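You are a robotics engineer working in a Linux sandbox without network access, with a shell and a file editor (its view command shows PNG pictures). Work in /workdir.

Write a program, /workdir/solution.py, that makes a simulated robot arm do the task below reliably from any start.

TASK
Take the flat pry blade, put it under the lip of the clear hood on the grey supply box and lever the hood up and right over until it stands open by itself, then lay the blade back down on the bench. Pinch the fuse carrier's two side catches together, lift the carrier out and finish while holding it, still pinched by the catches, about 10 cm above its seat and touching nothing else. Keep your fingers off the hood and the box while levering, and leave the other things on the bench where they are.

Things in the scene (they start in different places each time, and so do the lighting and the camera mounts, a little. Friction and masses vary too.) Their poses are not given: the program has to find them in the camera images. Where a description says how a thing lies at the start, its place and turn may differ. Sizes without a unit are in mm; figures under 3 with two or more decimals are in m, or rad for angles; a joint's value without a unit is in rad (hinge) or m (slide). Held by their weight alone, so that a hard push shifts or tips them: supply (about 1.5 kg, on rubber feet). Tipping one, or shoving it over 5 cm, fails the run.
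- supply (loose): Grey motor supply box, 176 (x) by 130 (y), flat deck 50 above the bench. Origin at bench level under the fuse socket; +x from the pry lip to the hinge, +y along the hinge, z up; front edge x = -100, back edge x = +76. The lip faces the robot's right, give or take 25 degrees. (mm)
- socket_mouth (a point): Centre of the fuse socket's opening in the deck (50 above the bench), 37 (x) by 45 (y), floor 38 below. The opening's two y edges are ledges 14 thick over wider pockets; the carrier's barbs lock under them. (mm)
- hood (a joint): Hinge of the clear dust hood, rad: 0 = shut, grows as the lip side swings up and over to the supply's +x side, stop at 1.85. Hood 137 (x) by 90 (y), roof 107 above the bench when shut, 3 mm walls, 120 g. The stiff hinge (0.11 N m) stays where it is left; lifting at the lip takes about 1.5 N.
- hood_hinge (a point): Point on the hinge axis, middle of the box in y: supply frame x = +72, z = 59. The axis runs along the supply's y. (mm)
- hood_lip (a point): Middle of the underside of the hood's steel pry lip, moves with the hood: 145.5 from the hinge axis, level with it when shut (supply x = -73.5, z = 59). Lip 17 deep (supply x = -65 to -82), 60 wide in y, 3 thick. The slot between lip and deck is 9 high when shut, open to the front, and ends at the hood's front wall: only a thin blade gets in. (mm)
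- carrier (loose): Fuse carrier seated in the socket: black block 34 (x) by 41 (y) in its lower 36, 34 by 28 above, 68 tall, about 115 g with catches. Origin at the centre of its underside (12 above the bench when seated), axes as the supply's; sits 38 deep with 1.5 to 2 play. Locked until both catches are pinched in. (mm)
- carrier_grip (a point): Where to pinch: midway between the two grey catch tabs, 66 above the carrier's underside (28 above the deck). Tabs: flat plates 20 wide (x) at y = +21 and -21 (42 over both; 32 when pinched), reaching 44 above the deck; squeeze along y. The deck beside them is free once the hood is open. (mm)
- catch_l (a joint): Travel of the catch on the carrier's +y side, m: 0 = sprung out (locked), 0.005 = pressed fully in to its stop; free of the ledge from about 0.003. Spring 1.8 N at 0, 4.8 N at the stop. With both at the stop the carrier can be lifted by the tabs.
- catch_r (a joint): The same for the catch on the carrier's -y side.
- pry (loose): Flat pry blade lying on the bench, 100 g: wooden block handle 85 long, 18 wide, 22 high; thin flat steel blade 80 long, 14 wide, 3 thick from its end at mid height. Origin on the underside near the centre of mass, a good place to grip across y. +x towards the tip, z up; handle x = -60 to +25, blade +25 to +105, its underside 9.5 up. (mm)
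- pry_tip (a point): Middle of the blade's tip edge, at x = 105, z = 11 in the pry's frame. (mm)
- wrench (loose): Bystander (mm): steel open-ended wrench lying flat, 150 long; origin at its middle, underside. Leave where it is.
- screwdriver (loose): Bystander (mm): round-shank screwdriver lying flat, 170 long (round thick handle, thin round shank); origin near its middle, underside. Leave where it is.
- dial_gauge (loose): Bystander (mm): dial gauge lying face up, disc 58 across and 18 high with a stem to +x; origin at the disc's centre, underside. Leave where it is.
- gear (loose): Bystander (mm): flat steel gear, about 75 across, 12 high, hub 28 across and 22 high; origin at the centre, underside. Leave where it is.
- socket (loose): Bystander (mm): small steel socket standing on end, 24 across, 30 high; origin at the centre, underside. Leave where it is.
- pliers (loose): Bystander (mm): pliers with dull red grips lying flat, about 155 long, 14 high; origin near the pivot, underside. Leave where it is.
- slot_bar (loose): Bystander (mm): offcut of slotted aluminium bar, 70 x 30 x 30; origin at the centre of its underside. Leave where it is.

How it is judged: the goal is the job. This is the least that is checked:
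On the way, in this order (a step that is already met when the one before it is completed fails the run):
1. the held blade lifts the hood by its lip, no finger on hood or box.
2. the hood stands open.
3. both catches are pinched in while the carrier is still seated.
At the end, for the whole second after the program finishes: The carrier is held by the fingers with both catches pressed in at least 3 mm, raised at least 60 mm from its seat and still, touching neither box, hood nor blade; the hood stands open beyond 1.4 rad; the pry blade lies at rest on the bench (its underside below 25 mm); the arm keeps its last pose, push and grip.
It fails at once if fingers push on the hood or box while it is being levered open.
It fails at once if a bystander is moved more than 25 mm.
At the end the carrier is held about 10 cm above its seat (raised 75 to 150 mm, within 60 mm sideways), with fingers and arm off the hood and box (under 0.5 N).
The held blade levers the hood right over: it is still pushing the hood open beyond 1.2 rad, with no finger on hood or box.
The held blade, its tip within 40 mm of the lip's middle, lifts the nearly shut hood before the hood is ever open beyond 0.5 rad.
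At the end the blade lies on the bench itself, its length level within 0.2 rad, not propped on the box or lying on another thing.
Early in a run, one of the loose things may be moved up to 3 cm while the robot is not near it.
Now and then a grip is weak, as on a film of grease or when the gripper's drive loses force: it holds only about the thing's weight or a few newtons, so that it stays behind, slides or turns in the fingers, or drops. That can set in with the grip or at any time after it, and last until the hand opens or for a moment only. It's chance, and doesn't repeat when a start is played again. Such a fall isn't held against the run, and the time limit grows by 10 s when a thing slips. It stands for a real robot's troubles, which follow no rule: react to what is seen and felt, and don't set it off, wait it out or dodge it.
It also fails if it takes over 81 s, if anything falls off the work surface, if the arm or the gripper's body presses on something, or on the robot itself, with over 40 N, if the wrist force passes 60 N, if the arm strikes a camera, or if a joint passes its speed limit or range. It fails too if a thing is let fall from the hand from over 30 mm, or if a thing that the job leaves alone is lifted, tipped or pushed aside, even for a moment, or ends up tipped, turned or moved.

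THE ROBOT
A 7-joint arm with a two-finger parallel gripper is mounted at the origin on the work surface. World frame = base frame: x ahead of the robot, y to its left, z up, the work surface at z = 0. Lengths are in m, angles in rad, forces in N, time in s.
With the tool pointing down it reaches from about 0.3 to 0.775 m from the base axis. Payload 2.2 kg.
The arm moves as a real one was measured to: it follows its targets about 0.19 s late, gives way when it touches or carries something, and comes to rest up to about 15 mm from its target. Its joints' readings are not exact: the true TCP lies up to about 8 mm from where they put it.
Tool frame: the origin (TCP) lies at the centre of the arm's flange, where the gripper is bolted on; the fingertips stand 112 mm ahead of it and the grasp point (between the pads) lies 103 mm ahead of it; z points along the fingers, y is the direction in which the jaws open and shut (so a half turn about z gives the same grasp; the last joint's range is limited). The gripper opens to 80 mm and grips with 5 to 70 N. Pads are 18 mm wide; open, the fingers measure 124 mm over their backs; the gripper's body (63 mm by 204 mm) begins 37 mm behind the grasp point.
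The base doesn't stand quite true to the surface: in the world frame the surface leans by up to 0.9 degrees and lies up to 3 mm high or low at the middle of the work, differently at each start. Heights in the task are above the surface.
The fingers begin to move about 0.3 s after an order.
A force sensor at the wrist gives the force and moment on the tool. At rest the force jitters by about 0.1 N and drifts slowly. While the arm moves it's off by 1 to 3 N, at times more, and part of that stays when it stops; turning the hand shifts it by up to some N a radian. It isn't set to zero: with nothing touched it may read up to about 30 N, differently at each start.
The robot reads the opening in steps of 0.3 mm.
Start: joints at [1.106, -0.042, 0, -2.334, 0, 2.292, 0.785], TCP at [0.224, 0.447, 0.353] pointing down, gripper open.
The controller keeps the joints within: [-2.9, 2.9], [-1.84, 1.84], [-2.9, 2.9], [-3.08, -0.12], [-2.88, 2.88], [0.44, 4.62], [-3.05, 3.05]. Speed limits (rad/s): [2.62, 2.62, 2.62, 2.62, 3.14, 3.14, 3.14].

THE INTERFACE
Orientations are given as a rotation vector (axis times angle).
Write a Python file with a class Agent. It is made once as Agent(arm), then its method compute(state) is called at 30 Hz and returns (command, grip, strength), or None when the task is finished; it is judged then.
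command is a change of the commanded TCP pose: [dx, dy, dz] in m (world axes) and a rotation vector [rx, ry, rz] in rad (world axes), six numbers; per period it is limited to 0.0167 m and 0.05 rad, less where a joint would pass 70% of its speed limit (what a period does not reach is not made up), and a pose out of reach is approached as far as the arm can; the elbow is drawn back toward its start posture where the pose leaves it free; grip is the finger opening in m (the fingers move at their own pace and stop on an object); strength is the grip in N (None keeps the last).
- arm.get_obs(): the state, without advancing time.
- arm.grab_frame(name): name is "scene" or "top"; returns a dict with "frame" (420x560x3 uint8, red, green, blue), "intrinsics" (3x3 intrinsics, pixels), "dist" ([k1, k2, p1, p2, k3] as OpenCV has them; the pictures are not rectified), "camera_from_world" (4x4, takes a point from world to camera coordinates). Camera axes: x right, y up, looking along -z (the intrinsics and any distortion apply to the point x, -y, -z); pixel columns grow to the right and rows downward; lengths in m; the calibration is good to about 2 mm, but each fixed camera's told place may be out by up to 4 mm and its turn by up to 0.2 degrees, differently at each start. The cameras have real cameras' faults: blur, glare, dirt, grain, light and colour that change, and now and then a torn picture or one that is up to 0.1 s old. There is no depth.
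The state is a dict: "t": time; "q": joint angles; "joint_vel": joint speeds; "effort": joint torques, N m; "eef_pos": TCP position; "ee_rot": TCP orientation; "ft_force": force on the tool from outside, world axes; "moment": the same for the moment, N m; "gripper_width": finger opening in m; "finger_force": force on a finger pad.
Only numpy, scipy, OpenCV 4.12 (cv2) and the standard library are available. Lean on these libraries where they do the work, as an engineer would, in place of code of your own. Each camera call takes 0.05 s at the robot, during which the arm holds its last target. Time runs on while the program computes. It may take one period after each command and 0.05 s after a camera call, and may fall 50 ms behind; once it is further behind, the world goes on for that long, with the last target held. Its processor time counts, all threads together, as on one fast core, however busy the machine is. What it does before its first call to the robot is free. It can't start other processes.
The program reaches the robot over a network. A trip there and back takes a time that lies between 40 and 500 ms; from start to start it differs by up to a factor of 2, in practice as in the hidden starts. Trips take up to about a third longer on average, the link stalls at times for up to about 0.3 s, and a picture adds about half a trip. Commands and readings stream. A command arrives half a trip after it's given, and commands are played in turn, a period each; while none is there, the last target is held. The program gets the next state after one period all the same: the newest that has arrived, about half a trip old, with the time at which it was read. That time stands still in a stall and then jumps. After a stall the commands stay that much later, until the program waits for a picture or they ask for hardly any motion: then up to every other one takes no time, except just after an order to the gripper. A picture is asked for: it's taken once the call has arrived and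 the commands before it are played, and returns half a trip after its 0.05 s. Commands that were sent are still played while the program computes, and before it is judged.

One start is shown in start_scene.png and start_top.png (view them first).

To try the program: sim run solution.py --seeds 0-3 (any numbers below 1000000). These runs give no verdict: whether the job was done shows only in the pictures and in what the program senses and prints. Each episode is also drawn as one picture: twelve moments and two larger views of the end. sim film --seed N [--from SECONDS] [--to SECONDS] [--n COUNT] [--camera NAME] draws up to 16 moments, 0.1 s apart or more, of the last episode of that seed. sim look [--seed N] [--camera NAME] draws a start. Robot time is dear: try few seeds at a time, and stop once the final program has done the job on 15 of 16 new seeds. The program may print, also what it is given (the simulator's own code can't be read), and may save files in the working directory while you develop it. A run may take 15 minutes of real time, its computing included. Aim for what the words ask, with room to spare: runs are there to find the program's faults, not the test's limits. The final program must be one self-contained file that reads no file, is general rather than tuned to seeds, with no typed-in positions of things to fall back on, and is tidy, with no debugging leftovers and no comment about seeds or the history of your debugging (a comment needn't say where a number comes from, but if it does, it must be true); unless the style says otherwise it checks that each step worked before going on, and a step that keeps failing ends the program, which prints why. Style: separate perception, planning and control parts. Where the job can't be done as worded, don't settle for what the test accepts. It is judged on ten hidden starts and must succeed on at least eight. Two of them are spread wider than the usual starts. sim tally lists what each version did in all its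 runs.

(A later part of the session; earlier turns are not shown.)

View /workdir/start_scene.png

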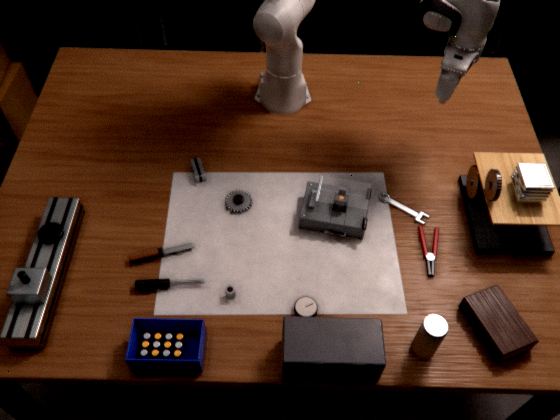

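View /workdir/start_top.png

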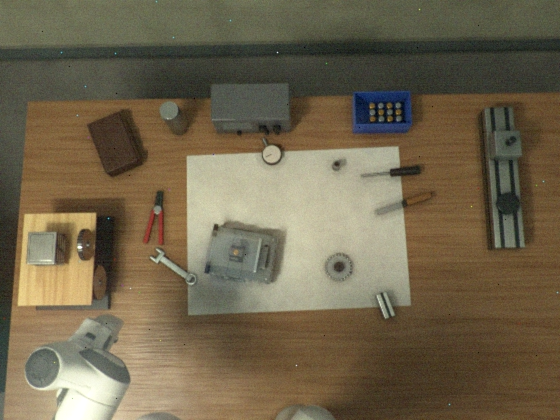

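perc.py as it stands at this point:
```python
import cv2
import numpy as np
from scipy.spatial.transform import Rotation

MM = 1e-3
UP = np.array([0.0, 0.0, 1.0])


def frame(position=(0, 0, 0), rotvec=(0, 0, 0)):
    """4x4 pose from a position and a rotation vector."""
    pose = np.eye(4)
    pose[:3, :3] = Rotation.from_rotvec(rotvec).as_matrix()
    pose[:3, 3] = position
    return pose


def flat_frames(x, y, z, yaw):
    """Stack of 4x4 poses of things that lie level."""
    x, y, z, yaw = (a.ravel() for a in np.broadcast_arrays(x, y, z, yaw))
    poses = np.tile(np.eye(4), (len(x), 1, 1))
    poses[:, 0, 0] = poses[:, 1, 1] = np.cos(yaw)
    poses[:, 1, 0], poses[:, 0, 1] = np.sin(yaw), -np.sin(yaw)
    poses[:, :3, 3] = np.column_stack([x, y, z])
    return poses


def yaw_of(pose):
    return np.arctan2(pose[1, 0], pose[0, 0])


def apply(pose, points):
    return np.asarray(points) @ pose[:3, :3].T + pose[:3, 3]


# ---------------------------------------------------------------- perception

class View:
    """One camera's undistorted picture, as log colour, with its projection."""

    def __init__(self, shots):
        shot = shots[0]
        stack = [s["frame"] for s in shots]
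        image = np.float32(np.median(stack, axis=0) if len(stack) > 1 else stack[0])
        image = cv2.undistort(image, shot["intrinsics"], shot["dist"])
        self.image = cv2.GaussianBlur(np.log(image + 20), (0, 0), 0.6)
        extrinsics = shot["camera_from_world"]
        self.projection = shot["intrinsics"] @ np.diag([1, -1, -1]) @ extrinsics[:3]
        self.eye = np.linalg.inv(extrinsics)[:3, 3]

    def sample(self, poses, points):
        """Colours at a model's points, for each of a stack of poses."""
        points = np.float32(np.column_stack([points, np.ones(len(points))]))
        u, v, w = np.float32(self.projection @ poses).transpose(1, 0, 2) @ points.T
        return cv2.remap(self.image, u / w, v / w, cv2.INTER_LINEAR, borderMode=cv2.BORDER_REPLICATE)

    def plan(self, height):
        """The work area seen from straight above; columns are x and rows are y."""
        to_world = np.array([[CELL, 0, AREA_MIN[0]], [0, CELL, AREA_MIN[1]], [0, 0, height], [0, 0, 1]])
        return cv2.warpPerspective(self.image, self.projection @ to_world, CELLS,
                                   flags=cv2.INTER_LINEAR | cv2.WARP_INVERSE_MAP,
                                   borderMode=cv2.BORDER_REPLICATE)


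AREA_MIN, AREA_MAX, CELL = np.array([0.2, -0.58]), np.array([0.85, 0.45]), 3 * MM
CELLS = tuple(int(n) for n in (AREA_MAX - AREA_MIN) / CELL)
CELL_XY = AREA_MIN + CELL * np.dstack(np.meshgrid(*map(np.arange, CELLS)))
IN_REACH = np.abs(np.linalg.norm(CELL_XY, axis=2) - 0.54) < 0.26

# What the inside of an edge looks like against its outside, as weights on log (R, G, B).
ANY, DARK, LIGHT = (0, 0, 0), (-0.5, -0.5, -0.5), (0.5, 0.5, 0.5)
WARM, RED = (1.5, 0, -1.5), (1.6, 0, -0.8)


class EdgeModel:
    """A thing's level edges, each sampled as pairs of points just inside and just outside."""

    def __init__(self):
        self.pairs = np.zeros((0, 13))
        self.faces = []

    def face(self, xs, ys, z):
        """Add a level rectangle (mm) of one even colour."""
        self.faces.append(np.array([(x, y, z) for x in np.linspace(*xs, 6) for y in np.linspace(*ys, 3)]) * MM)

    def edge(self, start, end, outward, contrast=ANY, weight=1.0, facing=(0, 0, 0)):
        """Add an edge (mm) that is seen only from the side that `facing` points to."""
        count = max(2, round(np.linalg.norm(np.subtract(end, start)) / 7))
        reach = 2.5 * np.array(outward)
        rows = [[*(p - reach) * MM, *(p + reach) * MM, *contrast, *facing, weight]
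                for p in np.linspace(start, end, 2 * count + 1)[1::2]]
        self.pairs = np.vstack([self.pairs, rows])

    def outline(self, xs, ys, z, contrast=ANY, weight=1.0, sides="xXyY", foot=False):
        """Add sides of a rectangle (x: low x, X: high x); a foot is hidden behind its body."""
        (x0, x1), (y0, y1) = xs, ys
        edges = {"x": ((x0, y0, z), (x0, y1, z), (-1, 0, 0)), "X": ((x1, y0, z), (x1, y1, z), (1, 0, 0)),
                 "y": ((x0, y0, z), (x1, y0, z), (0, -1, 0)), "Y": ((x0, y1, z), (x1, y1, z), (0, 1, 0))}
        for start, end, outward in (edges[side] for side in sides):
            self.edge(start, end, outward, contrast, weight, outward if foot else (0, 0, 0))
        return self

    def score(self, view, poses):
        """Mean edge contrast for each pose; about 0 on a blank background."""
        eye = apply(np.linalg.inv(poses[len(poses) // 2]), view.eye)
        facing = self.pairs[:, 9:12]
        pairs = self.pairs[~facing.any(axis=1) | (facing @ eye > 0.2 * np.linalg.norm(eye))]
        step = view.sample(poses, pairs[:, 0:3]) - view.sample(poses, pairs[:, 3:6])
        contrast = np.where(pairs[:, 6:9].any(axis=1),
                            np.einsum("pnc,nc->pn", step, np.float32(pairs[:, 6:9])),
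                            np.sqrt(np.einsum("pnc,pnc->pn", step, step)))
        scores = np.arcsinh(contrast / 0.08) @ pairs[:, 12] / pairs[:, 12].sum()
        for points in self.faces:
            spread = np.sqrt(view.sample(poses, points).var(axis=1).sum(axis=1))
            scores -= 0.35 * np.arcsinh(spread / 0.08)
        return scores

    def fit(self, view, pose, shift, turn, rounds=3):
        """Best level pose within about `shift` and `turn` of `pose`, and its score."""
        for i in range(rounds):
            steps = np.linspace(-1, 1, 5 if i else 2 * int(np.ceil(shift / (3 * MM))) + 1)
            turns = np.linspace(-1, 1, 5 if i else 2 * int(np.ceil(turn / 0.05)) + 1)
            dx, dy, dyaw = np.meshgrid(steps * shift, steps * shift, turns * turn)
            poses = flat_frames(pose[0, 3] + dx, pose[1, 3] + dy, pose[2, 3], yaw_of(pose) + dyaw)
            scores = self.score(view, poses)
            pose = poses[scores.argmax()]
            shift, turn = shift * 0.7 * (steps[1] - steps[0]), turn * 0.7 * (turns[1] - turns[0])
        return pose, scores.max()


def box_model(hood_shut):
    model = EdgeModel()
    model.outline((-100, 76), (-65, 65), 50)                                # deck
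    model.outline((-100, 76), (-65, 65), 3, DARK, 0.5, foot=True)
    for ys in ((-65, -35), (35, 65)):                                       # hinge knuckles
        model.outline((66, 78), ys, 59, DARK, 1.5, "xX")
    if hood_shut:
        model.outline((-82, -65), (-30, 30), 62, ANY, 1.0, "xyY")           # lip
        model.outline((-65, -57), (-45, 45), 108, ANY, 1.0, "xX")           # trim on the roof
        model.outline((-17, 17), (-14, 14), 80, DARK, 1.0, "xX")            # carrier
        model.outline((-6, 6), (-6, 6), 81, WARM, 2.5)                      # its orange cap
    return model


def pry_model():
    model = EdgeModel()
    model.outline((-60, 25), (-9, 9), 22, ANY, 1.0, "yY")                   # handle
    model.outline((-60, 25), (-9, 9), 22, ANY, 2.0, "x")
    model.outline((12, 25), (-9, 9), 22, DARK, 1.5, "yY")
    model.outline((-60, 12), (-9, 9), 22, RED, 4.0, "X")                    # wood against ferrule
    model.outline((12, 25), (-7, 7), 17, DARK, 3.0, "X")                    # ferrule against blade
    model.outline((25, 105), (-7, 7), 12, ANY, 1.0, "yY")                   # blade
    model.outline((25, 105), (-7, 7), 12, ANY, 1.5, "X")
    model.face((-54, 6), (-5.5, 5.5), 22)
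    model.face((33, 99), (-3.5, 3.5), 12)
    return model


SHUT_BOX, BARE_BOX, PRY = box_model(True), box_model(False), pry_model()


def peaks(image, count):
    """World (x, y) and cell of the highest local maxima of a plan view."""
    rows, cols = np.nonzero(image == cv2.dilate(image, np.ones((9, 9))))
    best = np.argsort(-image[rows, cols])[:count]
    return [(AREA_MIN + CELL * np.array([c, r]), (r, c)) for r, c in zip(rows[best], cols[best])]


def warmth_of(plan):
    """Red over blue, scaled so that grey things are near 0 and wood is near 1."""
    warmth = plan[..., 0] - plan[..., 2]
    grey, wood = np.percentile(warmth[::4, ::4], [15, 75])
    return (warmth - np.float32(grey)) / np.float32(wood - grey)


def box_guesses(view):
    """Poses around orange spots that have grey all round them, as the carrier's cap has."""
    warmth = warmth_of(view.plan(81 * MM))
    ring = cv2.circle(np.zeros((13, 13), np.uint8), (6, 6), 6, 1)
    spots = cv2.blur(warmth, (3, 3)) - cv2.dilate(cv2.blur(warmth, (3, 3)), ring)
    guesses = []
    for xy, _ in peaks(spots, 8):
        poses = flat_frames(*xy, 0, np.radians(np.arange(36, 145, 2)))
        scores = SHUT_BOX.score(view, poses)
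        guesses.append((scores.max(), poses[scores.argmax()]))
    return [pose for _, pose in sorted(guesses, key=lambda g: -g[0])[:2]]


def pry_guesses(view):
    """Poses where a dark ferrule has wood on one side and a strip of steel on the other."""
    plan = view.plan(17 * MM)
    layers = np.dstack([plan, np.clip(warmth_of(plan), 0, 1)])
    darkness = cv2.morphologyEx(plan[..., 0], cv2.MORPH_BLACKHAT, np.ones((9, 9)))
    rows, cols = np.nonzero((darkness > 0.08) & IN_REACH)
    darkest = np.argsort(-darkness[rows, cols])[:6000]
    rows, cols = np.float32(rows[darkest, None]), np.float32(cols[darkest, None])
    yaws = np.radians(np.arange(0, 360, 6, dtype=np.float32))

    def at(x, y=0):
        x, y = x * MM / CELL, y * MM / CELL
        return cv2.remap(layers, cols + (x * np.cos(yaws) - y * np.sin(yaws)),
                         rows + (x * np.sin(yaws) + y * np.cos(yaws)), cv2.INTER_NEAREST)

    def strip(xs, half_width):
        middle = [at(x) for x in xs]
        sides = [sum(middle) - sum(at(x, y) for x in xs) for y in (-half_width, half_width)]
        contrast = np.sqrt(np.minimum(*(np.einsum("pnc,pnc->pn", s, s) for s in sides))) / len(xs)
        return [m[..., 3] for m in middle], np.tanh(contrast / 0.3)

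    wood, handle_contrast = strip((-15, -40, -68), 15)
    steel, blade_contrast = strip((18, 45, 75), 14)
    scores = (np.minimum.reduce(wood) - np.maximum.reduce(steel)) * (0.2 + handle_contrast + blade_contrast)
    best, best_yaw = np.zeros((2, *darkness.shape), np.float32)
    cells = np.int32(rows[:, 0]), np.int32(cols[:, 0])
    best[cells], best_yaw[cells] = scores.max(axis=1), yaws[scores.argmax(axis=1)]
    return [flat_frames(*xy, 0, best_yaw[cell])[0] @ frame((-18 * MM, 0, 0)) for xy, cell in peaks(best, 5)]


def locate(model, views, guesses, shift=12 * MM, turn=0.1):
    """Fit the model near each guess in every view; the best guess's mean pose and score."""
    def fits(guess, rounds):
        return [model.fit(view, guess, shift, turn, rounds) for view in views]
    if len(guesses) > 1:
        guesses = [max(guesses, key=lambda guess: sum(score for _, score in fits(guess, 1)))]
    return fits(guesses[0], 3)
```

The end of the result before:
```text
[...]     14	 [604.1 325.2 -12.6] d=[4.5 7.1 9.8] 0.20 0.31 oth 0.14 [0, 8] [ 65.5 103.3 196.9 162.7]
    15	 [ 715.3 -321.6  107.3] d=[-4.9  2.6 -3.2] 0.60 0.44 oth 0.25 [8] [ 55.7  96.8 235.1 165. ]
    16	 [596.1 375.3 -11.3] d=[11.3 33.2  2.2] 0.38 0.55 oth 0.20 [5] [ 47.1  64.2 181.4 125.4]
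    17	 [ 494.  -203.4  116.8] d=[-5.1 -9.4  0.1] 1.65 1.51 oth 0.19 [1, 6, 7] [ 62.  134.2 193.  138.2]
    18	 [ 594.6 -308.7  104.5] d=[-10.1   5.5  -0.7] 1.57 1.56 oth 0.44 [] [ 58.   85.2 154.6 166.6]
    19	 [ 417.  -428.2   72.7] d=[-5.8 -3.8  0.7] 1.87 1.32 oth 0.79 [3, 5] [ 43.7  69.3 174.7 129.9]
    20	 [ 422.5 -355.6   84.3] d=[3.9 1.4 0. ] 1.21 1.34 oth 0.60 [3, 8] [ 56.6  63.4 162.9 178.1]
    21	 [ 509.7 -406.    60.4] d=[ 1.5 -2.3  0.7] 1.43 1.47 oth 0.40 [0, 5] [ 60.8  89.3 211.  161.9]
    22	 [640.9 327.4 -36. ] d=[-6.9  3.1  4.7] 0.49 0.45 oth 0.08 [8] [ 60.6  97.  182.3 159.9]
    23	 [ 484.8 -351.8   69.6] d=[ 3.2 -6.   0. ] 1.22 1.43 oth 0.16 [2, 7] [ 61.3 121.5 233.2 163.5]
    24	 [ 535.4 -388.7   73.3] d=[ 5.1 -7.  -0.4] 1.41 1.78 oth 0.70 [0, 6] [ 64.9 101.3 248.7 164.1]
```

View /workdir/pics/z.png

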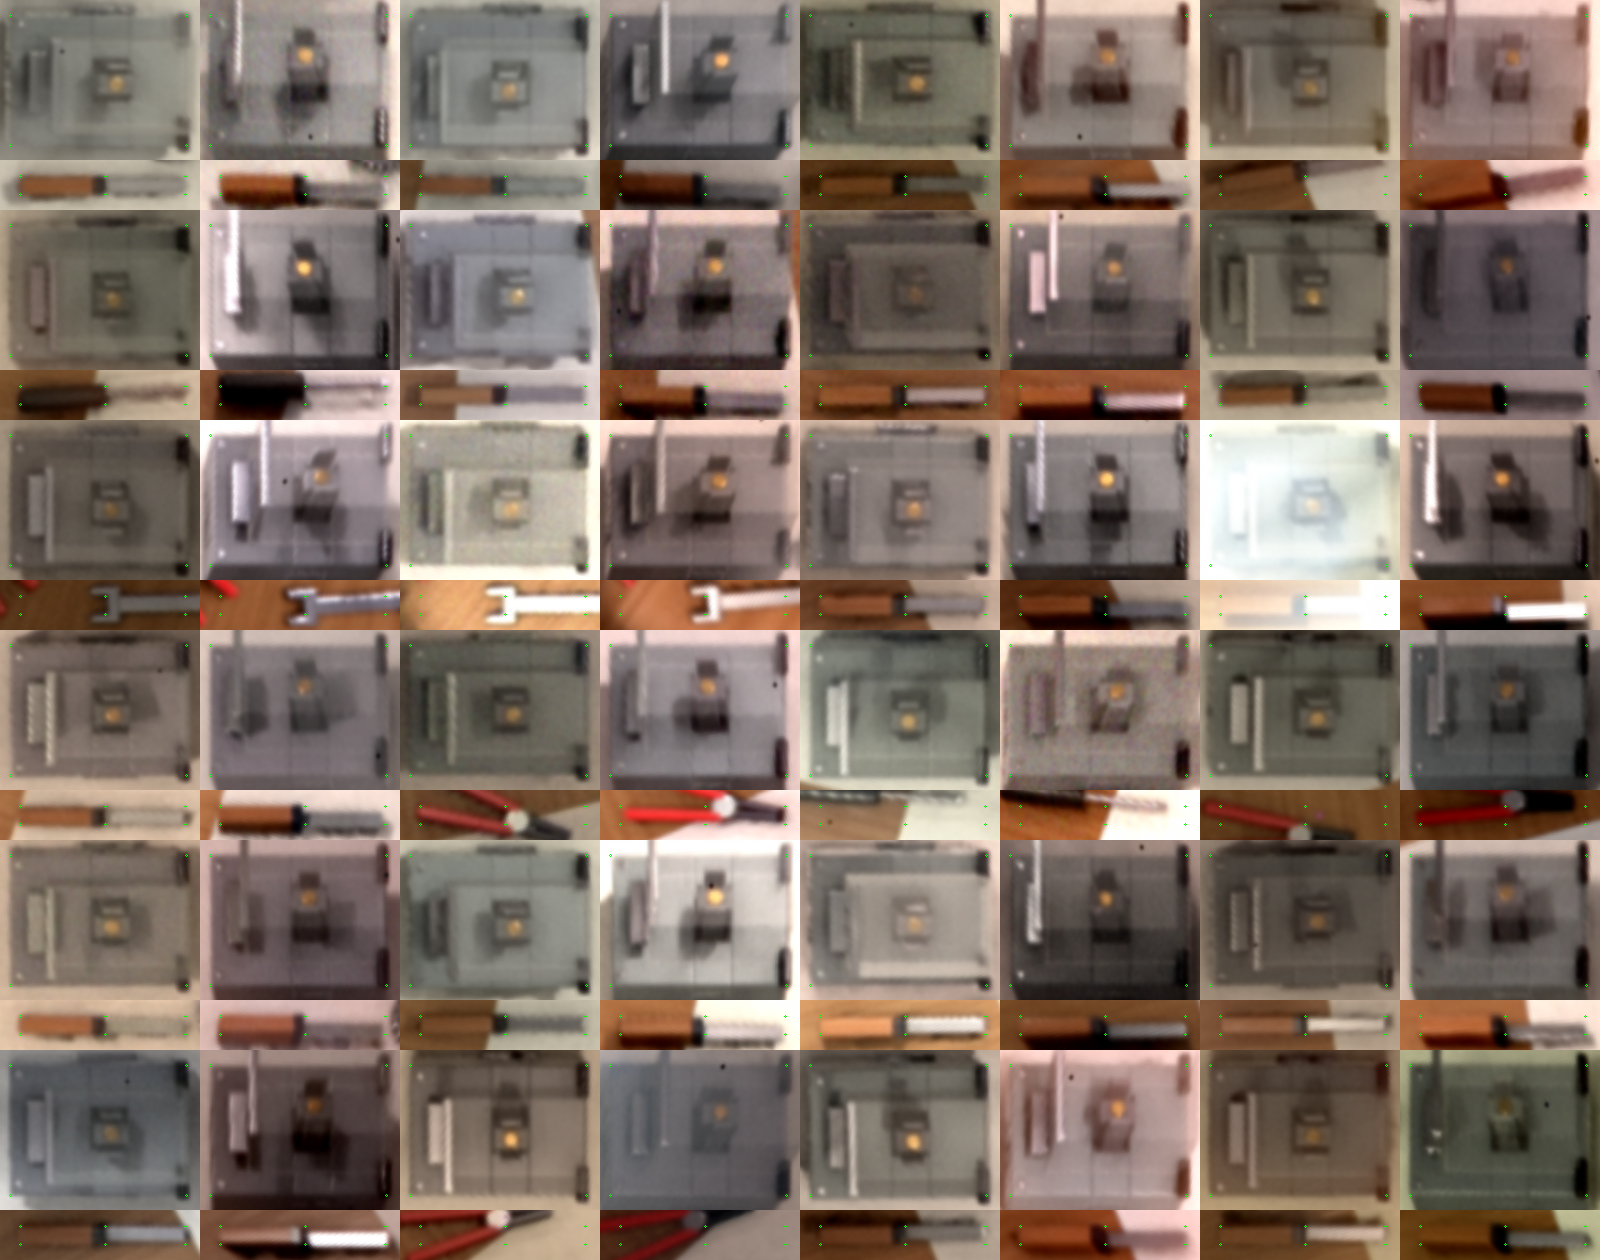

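```bash
cd /workdir; cat > dbg.py <<'E'
import pickle,perc
from perc import *
o=perc.peaks;M=[]
def pk(im,c): M.append(im);return o(im,c)
perc.peaks=pk
rows=[]
for i in (13,14,4,8):
    d=pickle.load(open(f'data/s{i}.pkl','rb'));v=View(d['top']);G=pry_guesses(v);p=v.plan(.017)
    print([(g[:2,3].round(3),round(np.degrees(yaw_of(g)))) for g in G],M[-1].max())
    rows.append(np.vstack([np.exp(p[...,0])-20,warmth_of(p)*200,cv2.morphologyEx(p[...,0],cv2.MORPH_BLACKHAT,np.ones((9,9)))*300,M[-1]*120]).T)
cv2.imwrite('pics/z.png',np.uint8(np.clip(np.vstack(rows),0,255)))
E
python3 dbg.py
```

View /workdir/pics/z.png

```text
[(array([0.6  , 0.326]), -18), (array([ 0.585, -0.538]), -150), (array([ 0.48 , -0.568]), -18), (array([0.624, 0.308]), -18), (array([ 0.532, -0.538]), -30)] 2.1283326
[(array([ 0.553, -0.541]), -30), (array([ 0.489, -0.544]), -18), (array([ 0.558, -0.541]), -150), (array([0.524, 0.436]), 168), (array([0.538, 0.419]), 162)] 2.1480172
[(array([ 0.58 , -0.547]), -162), (array([ 0.552, -0.546]), -156), (array([ 0.499, -0.546]), -24), (array([ 0.475, -0.544]), -30), (array([ 0.734, -0.312]), 108)] 2.131329
[(array([0.605, 0.375]), -48), (array([0.392, 0.336]), 36), (array([0.481, 0.383]), -162), (array([ 0.49 , -0.349]), 96), (array([ 0.563, -0.536]), -144)] 2.0622704
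```

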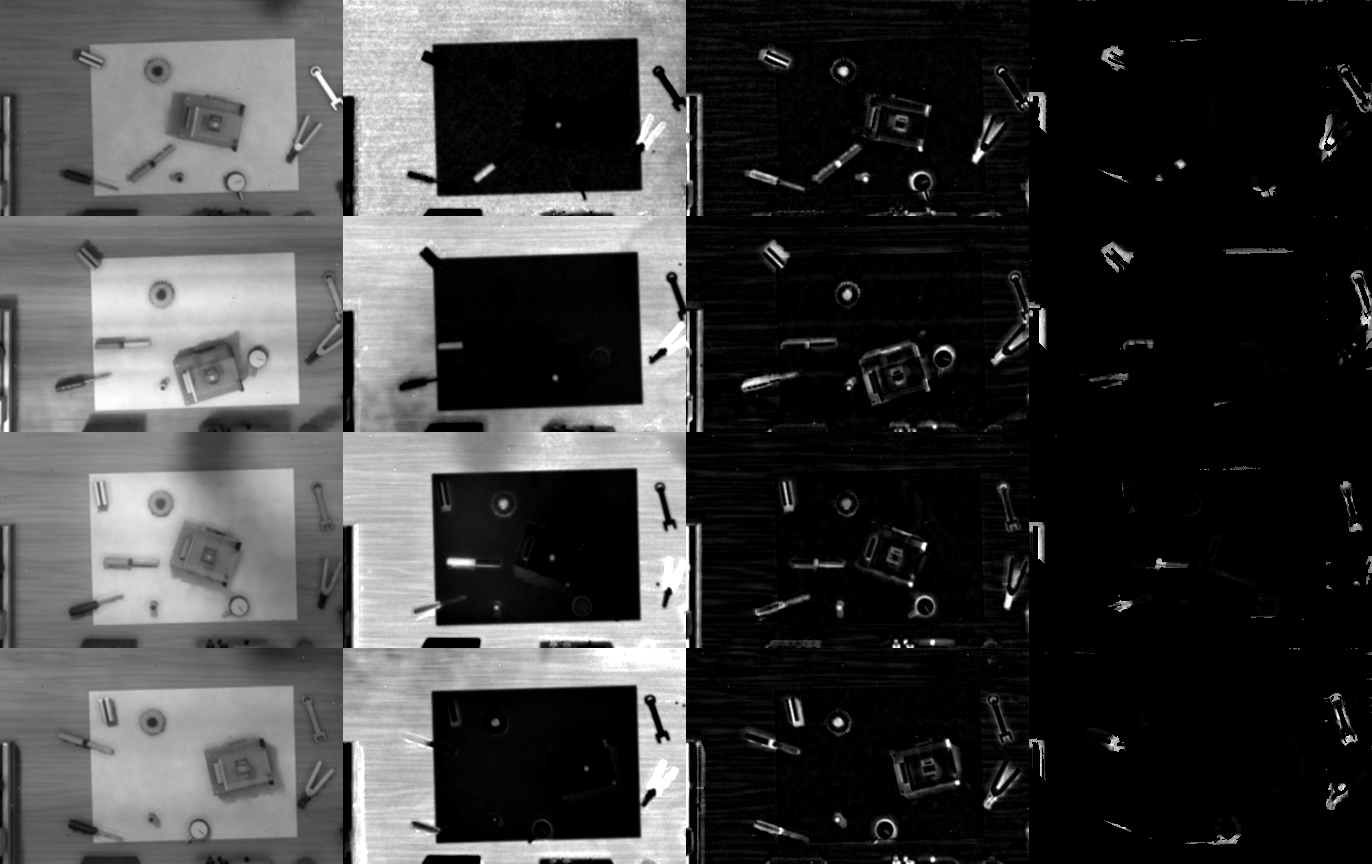

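```bash
cd /workdir; python3 - <<'E'
s=open('/workdir/perc.py').read()
a=s.index('def pry_guesses');b=s.index('def locate')
s=s[:a]+'''def pry_guesses(view):
    """The best of the poses where a dark spot has wood on one side and steel on the other."""
    plan = view.plan(17 * MM)
    warmth = np.clip(warmth_of(plan), 0, 1.2)
    darkness = cv2.morphologyEx(plan[..., 0], cv2.MORPH_BLACKHAT, np.ones((9, 9))) * IN_REACH
    rows, cols = np.unravel_index(np.argsort(-darkness, axis=None)[:4000], darkness.shape)
    yaws = np.radians(np.arange(0, 360, 4, dtype=np.float32))

    def warmth_at(x):
        x = (x - FERRULE_X) * MM / CELL
        return cv2.remap(warmth, np.float32(cols[:, None]) + x * np.cos(yaws),
                         np.float32(rows[:, None]) + x * np.sin(yaws), cv2.INTER_NEAREST)

    wood = np.minimum.reduce([warmth_at(x) for x in (-50, -25, 3)])
    steel = np.maximum.reduce([warmth_at(x) for x in (35, 65, 95)])
    spot, turn = np.nonzero((wood > 0.45) & (wood - steel > 0.25))
    if not len(spot):
        return []
    keep = np.argsort((steel - wood)[spot, turn])[:15000]
    poses = flat_frames(*CELL_XY[rows[spot[keep]], cols[spot[keep]]].T, 0, yaws[turn[keep]])
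    poses = poses @ frame((-FERRULE_X * MM, 0, 0))
    poses = poses[np.argsort(-PRY.score(view, poses))]
    guesses = []
    while len(poses) and len(guesses) < 4:
        guesses.append(poses[0])
        poses = poses[np.linalg.norm(poses[:, :2, 3] - poses[0, :2, 3], axis=1) > 40 * MM]
    return guesses


'''+s[b:]
s=s.replace("def pry_model","FERRULE_X = 18\n\n\ndef pry_model")
s=s.replace('''    model.outline((-60, 12), (-9, 9), 22, RED, 4.0, "X")  ''','''    model.outline((-60, 12), (-9, 9), 22, WARM, 2.0, "X")
    model.outline((-60, 12), (-9, 9), 22, RED, 4.0, "X")  ''').replace("(1.6, 0, -0.8)","(1.5, 0, 0)")
open('/workdir/perc.py','w').write(s)
E
OMP_NUM_THREADS=1 python3 tperc.py 1 | cut -d'|' -f2 | cat -n
```

View /workdir/pics/z.png

```text
     1	 [ 453.1 -173.8   81.2] d=[ 9.8  0.3 -1.7] 1.80 1.24 oth 0.77 [0, 4] [ 17.7  91.3 274.5 117.2]
     2	 [ 460.8 -239.8  101.5] d=[-9.7  6.6 -1.5] 1.57 1.08 oth 1.02 [0, 4] [ 12.6  81.9 245.1 115.3]
     3	 [ 419.6 -384.8   66.1] d=[-2.  -8.8  0. ] 1.72 1.44 oth 1.02 [0, 4] [ 17.2 103.6 328.3 139.9]
     4	 [ 538.5 -328.1   77.2] d=[-4.2 -6.6  0.5] 1.25 1.36 oth 0.73 [0, 4] [ 11.6  80.3 241.1 120.2]
     5	 [ 587.6 -208.6   87. ] d=[-15.1  -0.9  -1. ] 1.27 1.62 oth 1.12 [0, 4] [ 11.2  74.5 197.2 113.8]
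     6	 [ 571.  -278.8   93.5] d=[-6.4  2.6 -1.4] 1.90 1.52 oth 0.89 [0, 4] [ 10.7  72.1 227.9 114.3]
     7	 [ 544.7 -440.1  103. ] d=[-2.3 -2.3  0. ] 2.00 1.62 oth 0.88 [0, 4] [ 10.6  71.2 195.3 101. ]
     8	 [ 577.4 -203.1   81.1] d=[-1.1 -2.3 -3.5] 1.47 2.22 oth 0.83 [0, 4] [  8.9  59.7 208.8 112.9]
     9	 [ 477.6 -343.3   73. ] d=[-5.7  0.6  2. ] 1.39 1.28 oth 0.89 [1, 4] [  8.8  68.  190.9 109.4]
    10	 [ 506.1 -344.3   55.9] d=[ 5.7 -2.9  2. ] 1.59 1.44 oth 0.98 [0, 4] [ 13.   86.2 255.9 153.4]
    11	 [ 555.9 -341.7   67. ] d=[-6.4 -3.5  0.4] 1.47 1.63 oth 0.75 [0, 4] [ 13.2  92.3 254.7 151.7]
    12	 [ 479.9 -389.3   88.4] d=[-3.   3.9  0.7] 0.83 1.53 oth 0.57 [0, 4] [ 10.6  65.5 262.2 119.4]
    13	 [ 600.  -242.5  107.8] d=[-5.5  1.2  0.8] 1.71 1.67 oth 0.89 [0, 4] [ 12.   73.3 245.7 105.7]
    14	 [ 702.2 -138.8  127. ] d=[ 1.1 -0.9 -2.9] 1.59 1.65 oth 0.88 [0, 4] [ 11.2  78.  236.6 120.1]
    15	 [ 587.4 -234.8   92.1] d=[-3.9 -2.6 -2. ] 1.30 1.60 oth 0.86 [4] [ 11.4  77.5 234.4 117.6]
    16	 [ 519.7 -130.5  125.4] d=[-7.7 -0.9 -1.9] 1.70 1.71 oth 0.64 [0, 4] [  9.4  64.1 172.6  95.8]
    17	 [ 494.4 -203.6  116.4] d=[ -4.5 -10.   -0.3] 1.63 1.53 oth 0.65 [0, 4] [  9.   60.8 135.3 115.4]
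    18	 [ 594.7 -308.6  104.4] d=[-10.3   5.5  -1. ] 1.56 1.62 oth 0.96 [0, 4] [  9.6  64.3 211.7  98.7]
    19	 [ 417.3 -427.8   72.7] d=[-5.5 -3.3  0.7] 1.85 1.35 oth 0.79 [0, 4] [  9.4  63.  191.5  97.1]
    20	 [ 422.7 -355.5   84.4] d=[3.9 0.7 0.4] 1.18 1.40 oth 0.68 [0, 4] [ 10.7  71.9 218.8 113. ]
    21	 [ 509.9 -406.    60.4] d=[ 1.8 -1.7  0.7] 1.54 1.26 oth 0.88 [0] [ 23.   71.8 218.  111.8]
    22	 [ 559.1 -175.5  114.5] d=[ 6.   3.9 -2.6] 1.40 1.19 oth 0.96 [0] [ 11.7  73.6 230.  116.7]
    23	 [ 484.6 -352.    69.9] d=[ 2.9 -6.5  0.5] 1.24 1.45 oth 0.80 [0, 4] [ 11.5  82.5 221.7 110.4]
    24	 [ 535.6 -388.5   73.5] d=[ 5.1 -7.1  0. ] 1.38 1.82 oth 0.84 [0, 4] [ 17.2  81.7 245.7 122.9]
```

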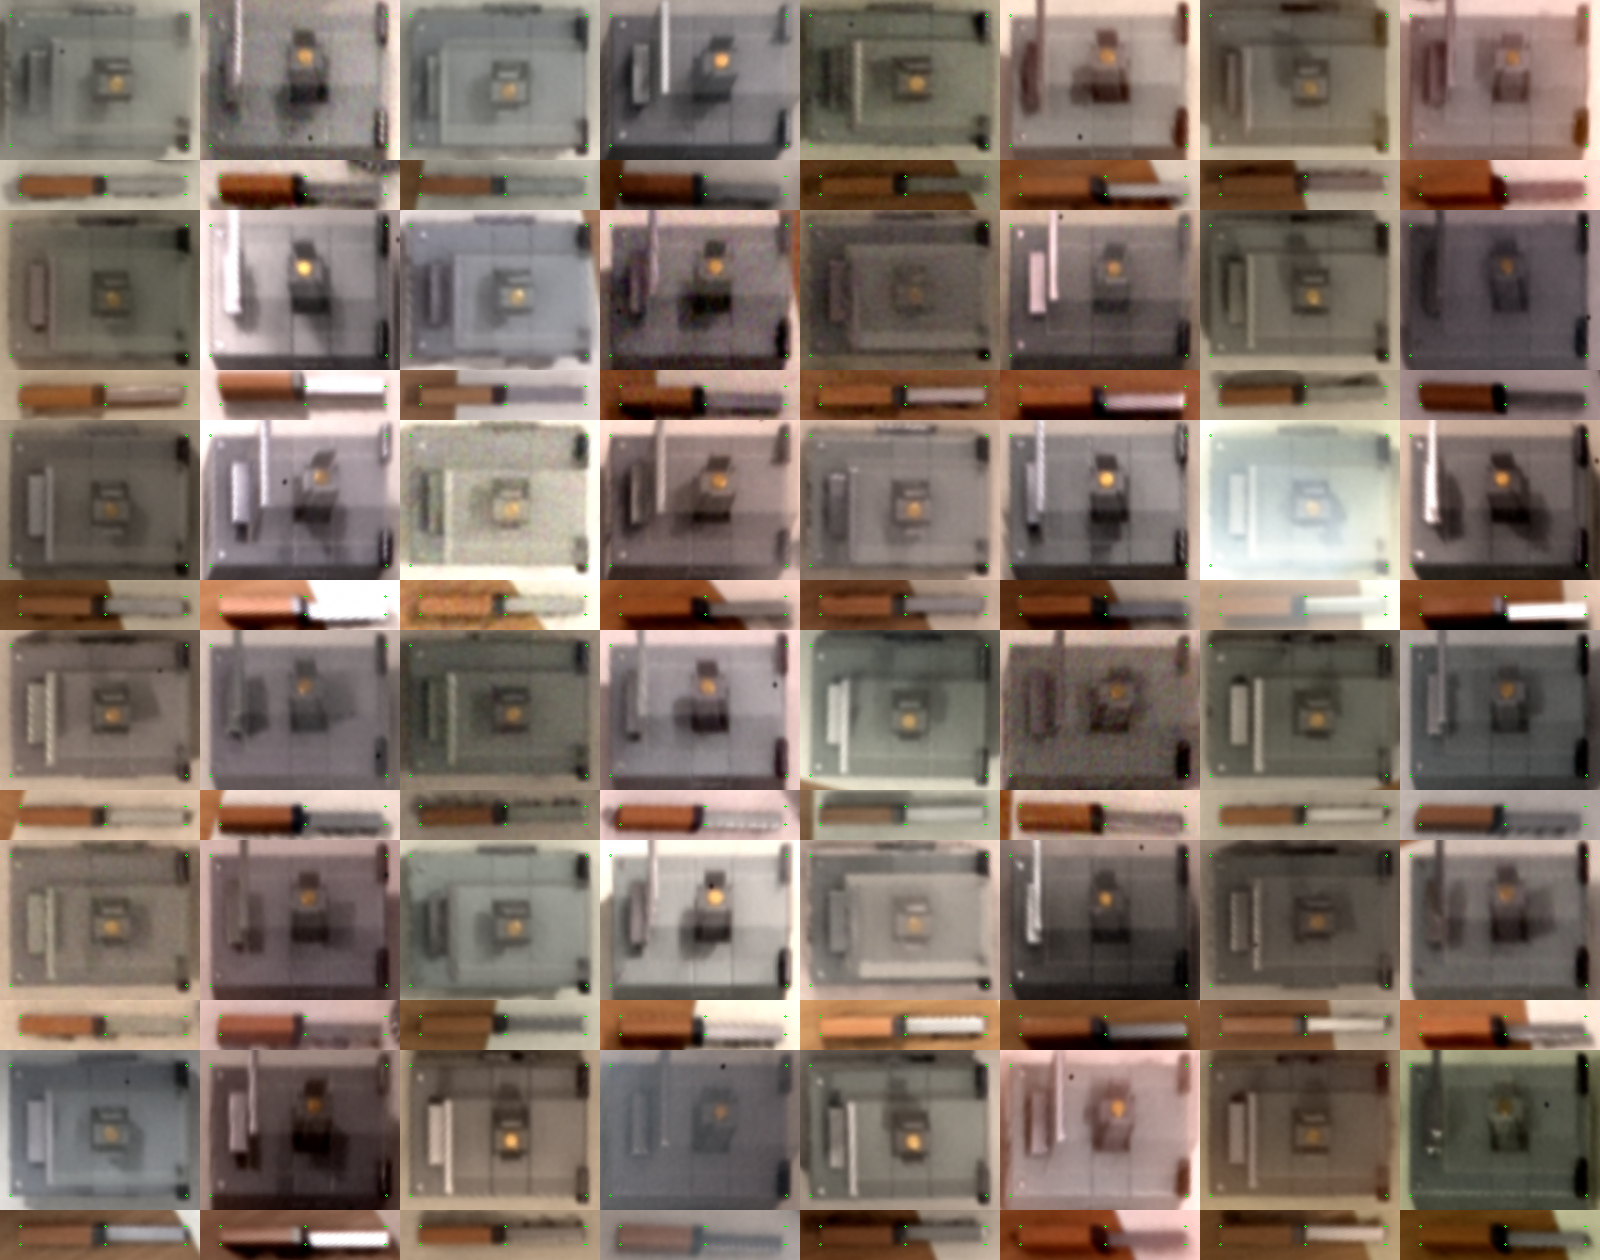

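```bash
cd /workdir; cat > exp_tail.py <<'E'

import pickle
def tool(p,yaw,pitch=0): return frame(p,(0,0,yaw))@frame(rotvec=(0,pitch,0))@frame(rotvec=(np.pi,0,0))@frame((0,0,-.103))
class Agent:
    def __init__(s,arm): s.arm=arm;s.g=s.run();s.log=[];s.grip=.05;s.tag='';s.pics=[]
    def compute(s,st):
        s.st=st
        try: c=next(s.g)
        except StopIteration:
            pickle.dump((s.log,s.pics),open('data/exp.pkl','wb'));return None
        s.log.append((st,s.cmd.copy(),s.tag));return c,s.grip,70
    def step(s,T):
        c=np.r_[T[:3,3]-s.cmd[:3,3],Rotation.from_matrix(T[:3,:3]@s.cmd[:3,:3].T).as_rotvec()];s.cmd=T;return c
    def move(s,T,dur,lin=False,stop=None):
        A=s.cmd.copy();r=Rotation.from_matrix(T[:3,:3]@A[:3,:3].T).as_rotvec();n=int(dur*30);f0=s.st['ft_force']
        for i in range(1,n+1):
            u=i/n
            if not lin:u=u*u*(3-2*u)
            B=frame(A[:3,3]+u*(T-A)[:3,3],r*u);B[:3,:3]=B[:3,:3]@A[:3,:3];yield s.step(B)
            if stop and s.st['ft_force'][2]-f0[2]>stop:return
    def wait(s,t):
        for i in range(int(t*30)):yield np.zeros(6)
    def look(s):
        sh=[s.arm.grab_frame(n) for n in('top','scene')];s.pics.append((s.st,sh));return [View([x]) for x in sh]
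    def run(s):
        s.cmd=frame(s.st['eef_pos'],s.st['ee_rot']);V=s.look()
        P=locate(PRY,V,sum([pry_guesses(v) for v in V],[]),.018)[0][0];y=yaw_of(P);p=P[:3,3]
        yield from s.move(tool(p+UP*.2,y),3);yield from s.wait(.5)
        yield from s.move(tool(p+UP*.04,y),1.2);yield from s.wait(1.5);s.look()
        yield from s.move(tool(p-UP*.03,y),3.5,True,6);yield from s.wait(1)
        yield from s.move(frame(UP*.015)@s.cmd,1,True);yield from s.wait(.5);s.grip=0;yield from s.wait(1.2)
        yield from s.move(tool(p+UP*.12,y),1);yield from s.wait(1);s.look()
        for d in ((0,.04,0),(0,-.04,0),(0,0,-.04),(0,0,.04),(.04,0,0),(-.04,0,0)):
            yield from s.move(frame(d)@s.cmd,1.6,True);yield from s.wait(.8)
E
cat perc.py exp_tail.py > exp.py; time sim run exp.py --seeds 5; python3 -c "import matplotlib; print('mpl')"
cat > plot.py <<'E'
import cv2,numpy as np
def plot(t,panels,fn='pics/z.png',W=1600,H=190,tags=None):
    ims=[]
    for name,Y in panels:
        Y=np.array(Y).reshape(len(t),-1);im=np.full((H,W,3),255,np.uint8);lo,hi=Y.min(),Y.max()+1e-9
        X=lambda a:(50+(a-t[0])/(t[-1]-t[0])*(W-60));F=lambda a:H-12-(a-lo)/(hi-lo)*(H-24)
        for k in range(int(np.ceil(t[0])),int(t[-1])+1):
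            cv2.line(im,(int(X(k)),0),(int(X(k)),H),(230,)*3);cv2.putText(im,str(k),(int(X(k)),H-2),0,.35,(0,0,0))
        st=10**np.floor(np.log10((hi-lo)/2));st*=5 if (hi-lo)/st>14 else 2 if (hi-lo)/st>8 else 1
        for v in np.arange(np.ceil(lo/st)*st,hi,st):
            cv2.line(im,(50,int(F(v))),(W,int(F(v))),(220,)*3);cv2.putText(im,'%.3g'%round(v,5),(2,int(F(v))+4),0,.4,(0,0,0))
        for k in range(Y.shape[1]):cv2.polylines(im,[np.int32(np.c_[X(t),F(Y[:,k])]*16)],0,[(0,0,220),(0,160,0),(220,0,0),(0,0,0)][k%4],1,cv2.LINE_AA,4)
        cv2.putText(im,name,(55,14),0,.5,(0,0,0));cv2.line(im,(0,0),(W,0),(0,0,0));ims.append(im)
    cv2.imwrite(fn,np.vstack(ims))
E
cat > pexp.py <<'E'
from plot import *;from perc import *;import pickle
L,_=pickle.load(open('data/exp.pkl','rb'));g=lambda k:np.array([l[0][k] for l in L]);C=np.array([l[1] for l in L]);t=g('t')
er=(Rotation.from_rotvec(g('ee_rot'))*Rotation.from_matrix(C[:,:3,:3]).inv()).as_rotvec()
plot(t,[('cmd',np.clip((C[:,:3,3]-C[-1,:3,3])*1e3,-140,50)),('pos',np.clip((g('eef_pos')-C[-1,:3,3])*1e3,-140,50)),('err',np.clip((g('eef_pos')-C[:,:3,3])*1e3,-20,20)),('rot err deg',np.clip(np.degrees(er),-3,3)),('F',np.clip(g('ft_force')-g('ft_force')[0],-6,15)),('M',g('moment')-g('moment')[0]),('w,ff',np.c_[g('gripper_width')*1e3,g('finger_force')])])
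E
python3 pexp.py
```

View /workdir/pics/z.png

```text
seed 5: ran (31.23 s, 0.17 s of it while the program computed)
  peaks (forces smoothed over 0.04 s; joint_speed as a share of its limit): {'wrist_N': 9.63, 'joint_speed': 0.43}
seed 5 drawn, picture: /workdir/pics/film_25_5.png
1 run

real	0m35.428s
user	0m0.025s
sys	0m0.021s
Traceback (most recent call last):
  File "<string>", line 1, in <module>
    import matplotlib; print('mpl')
    ^^^^^^^^^^^^^^^^^
ModuleNotFoundError: No module named 'matplotlib'
```

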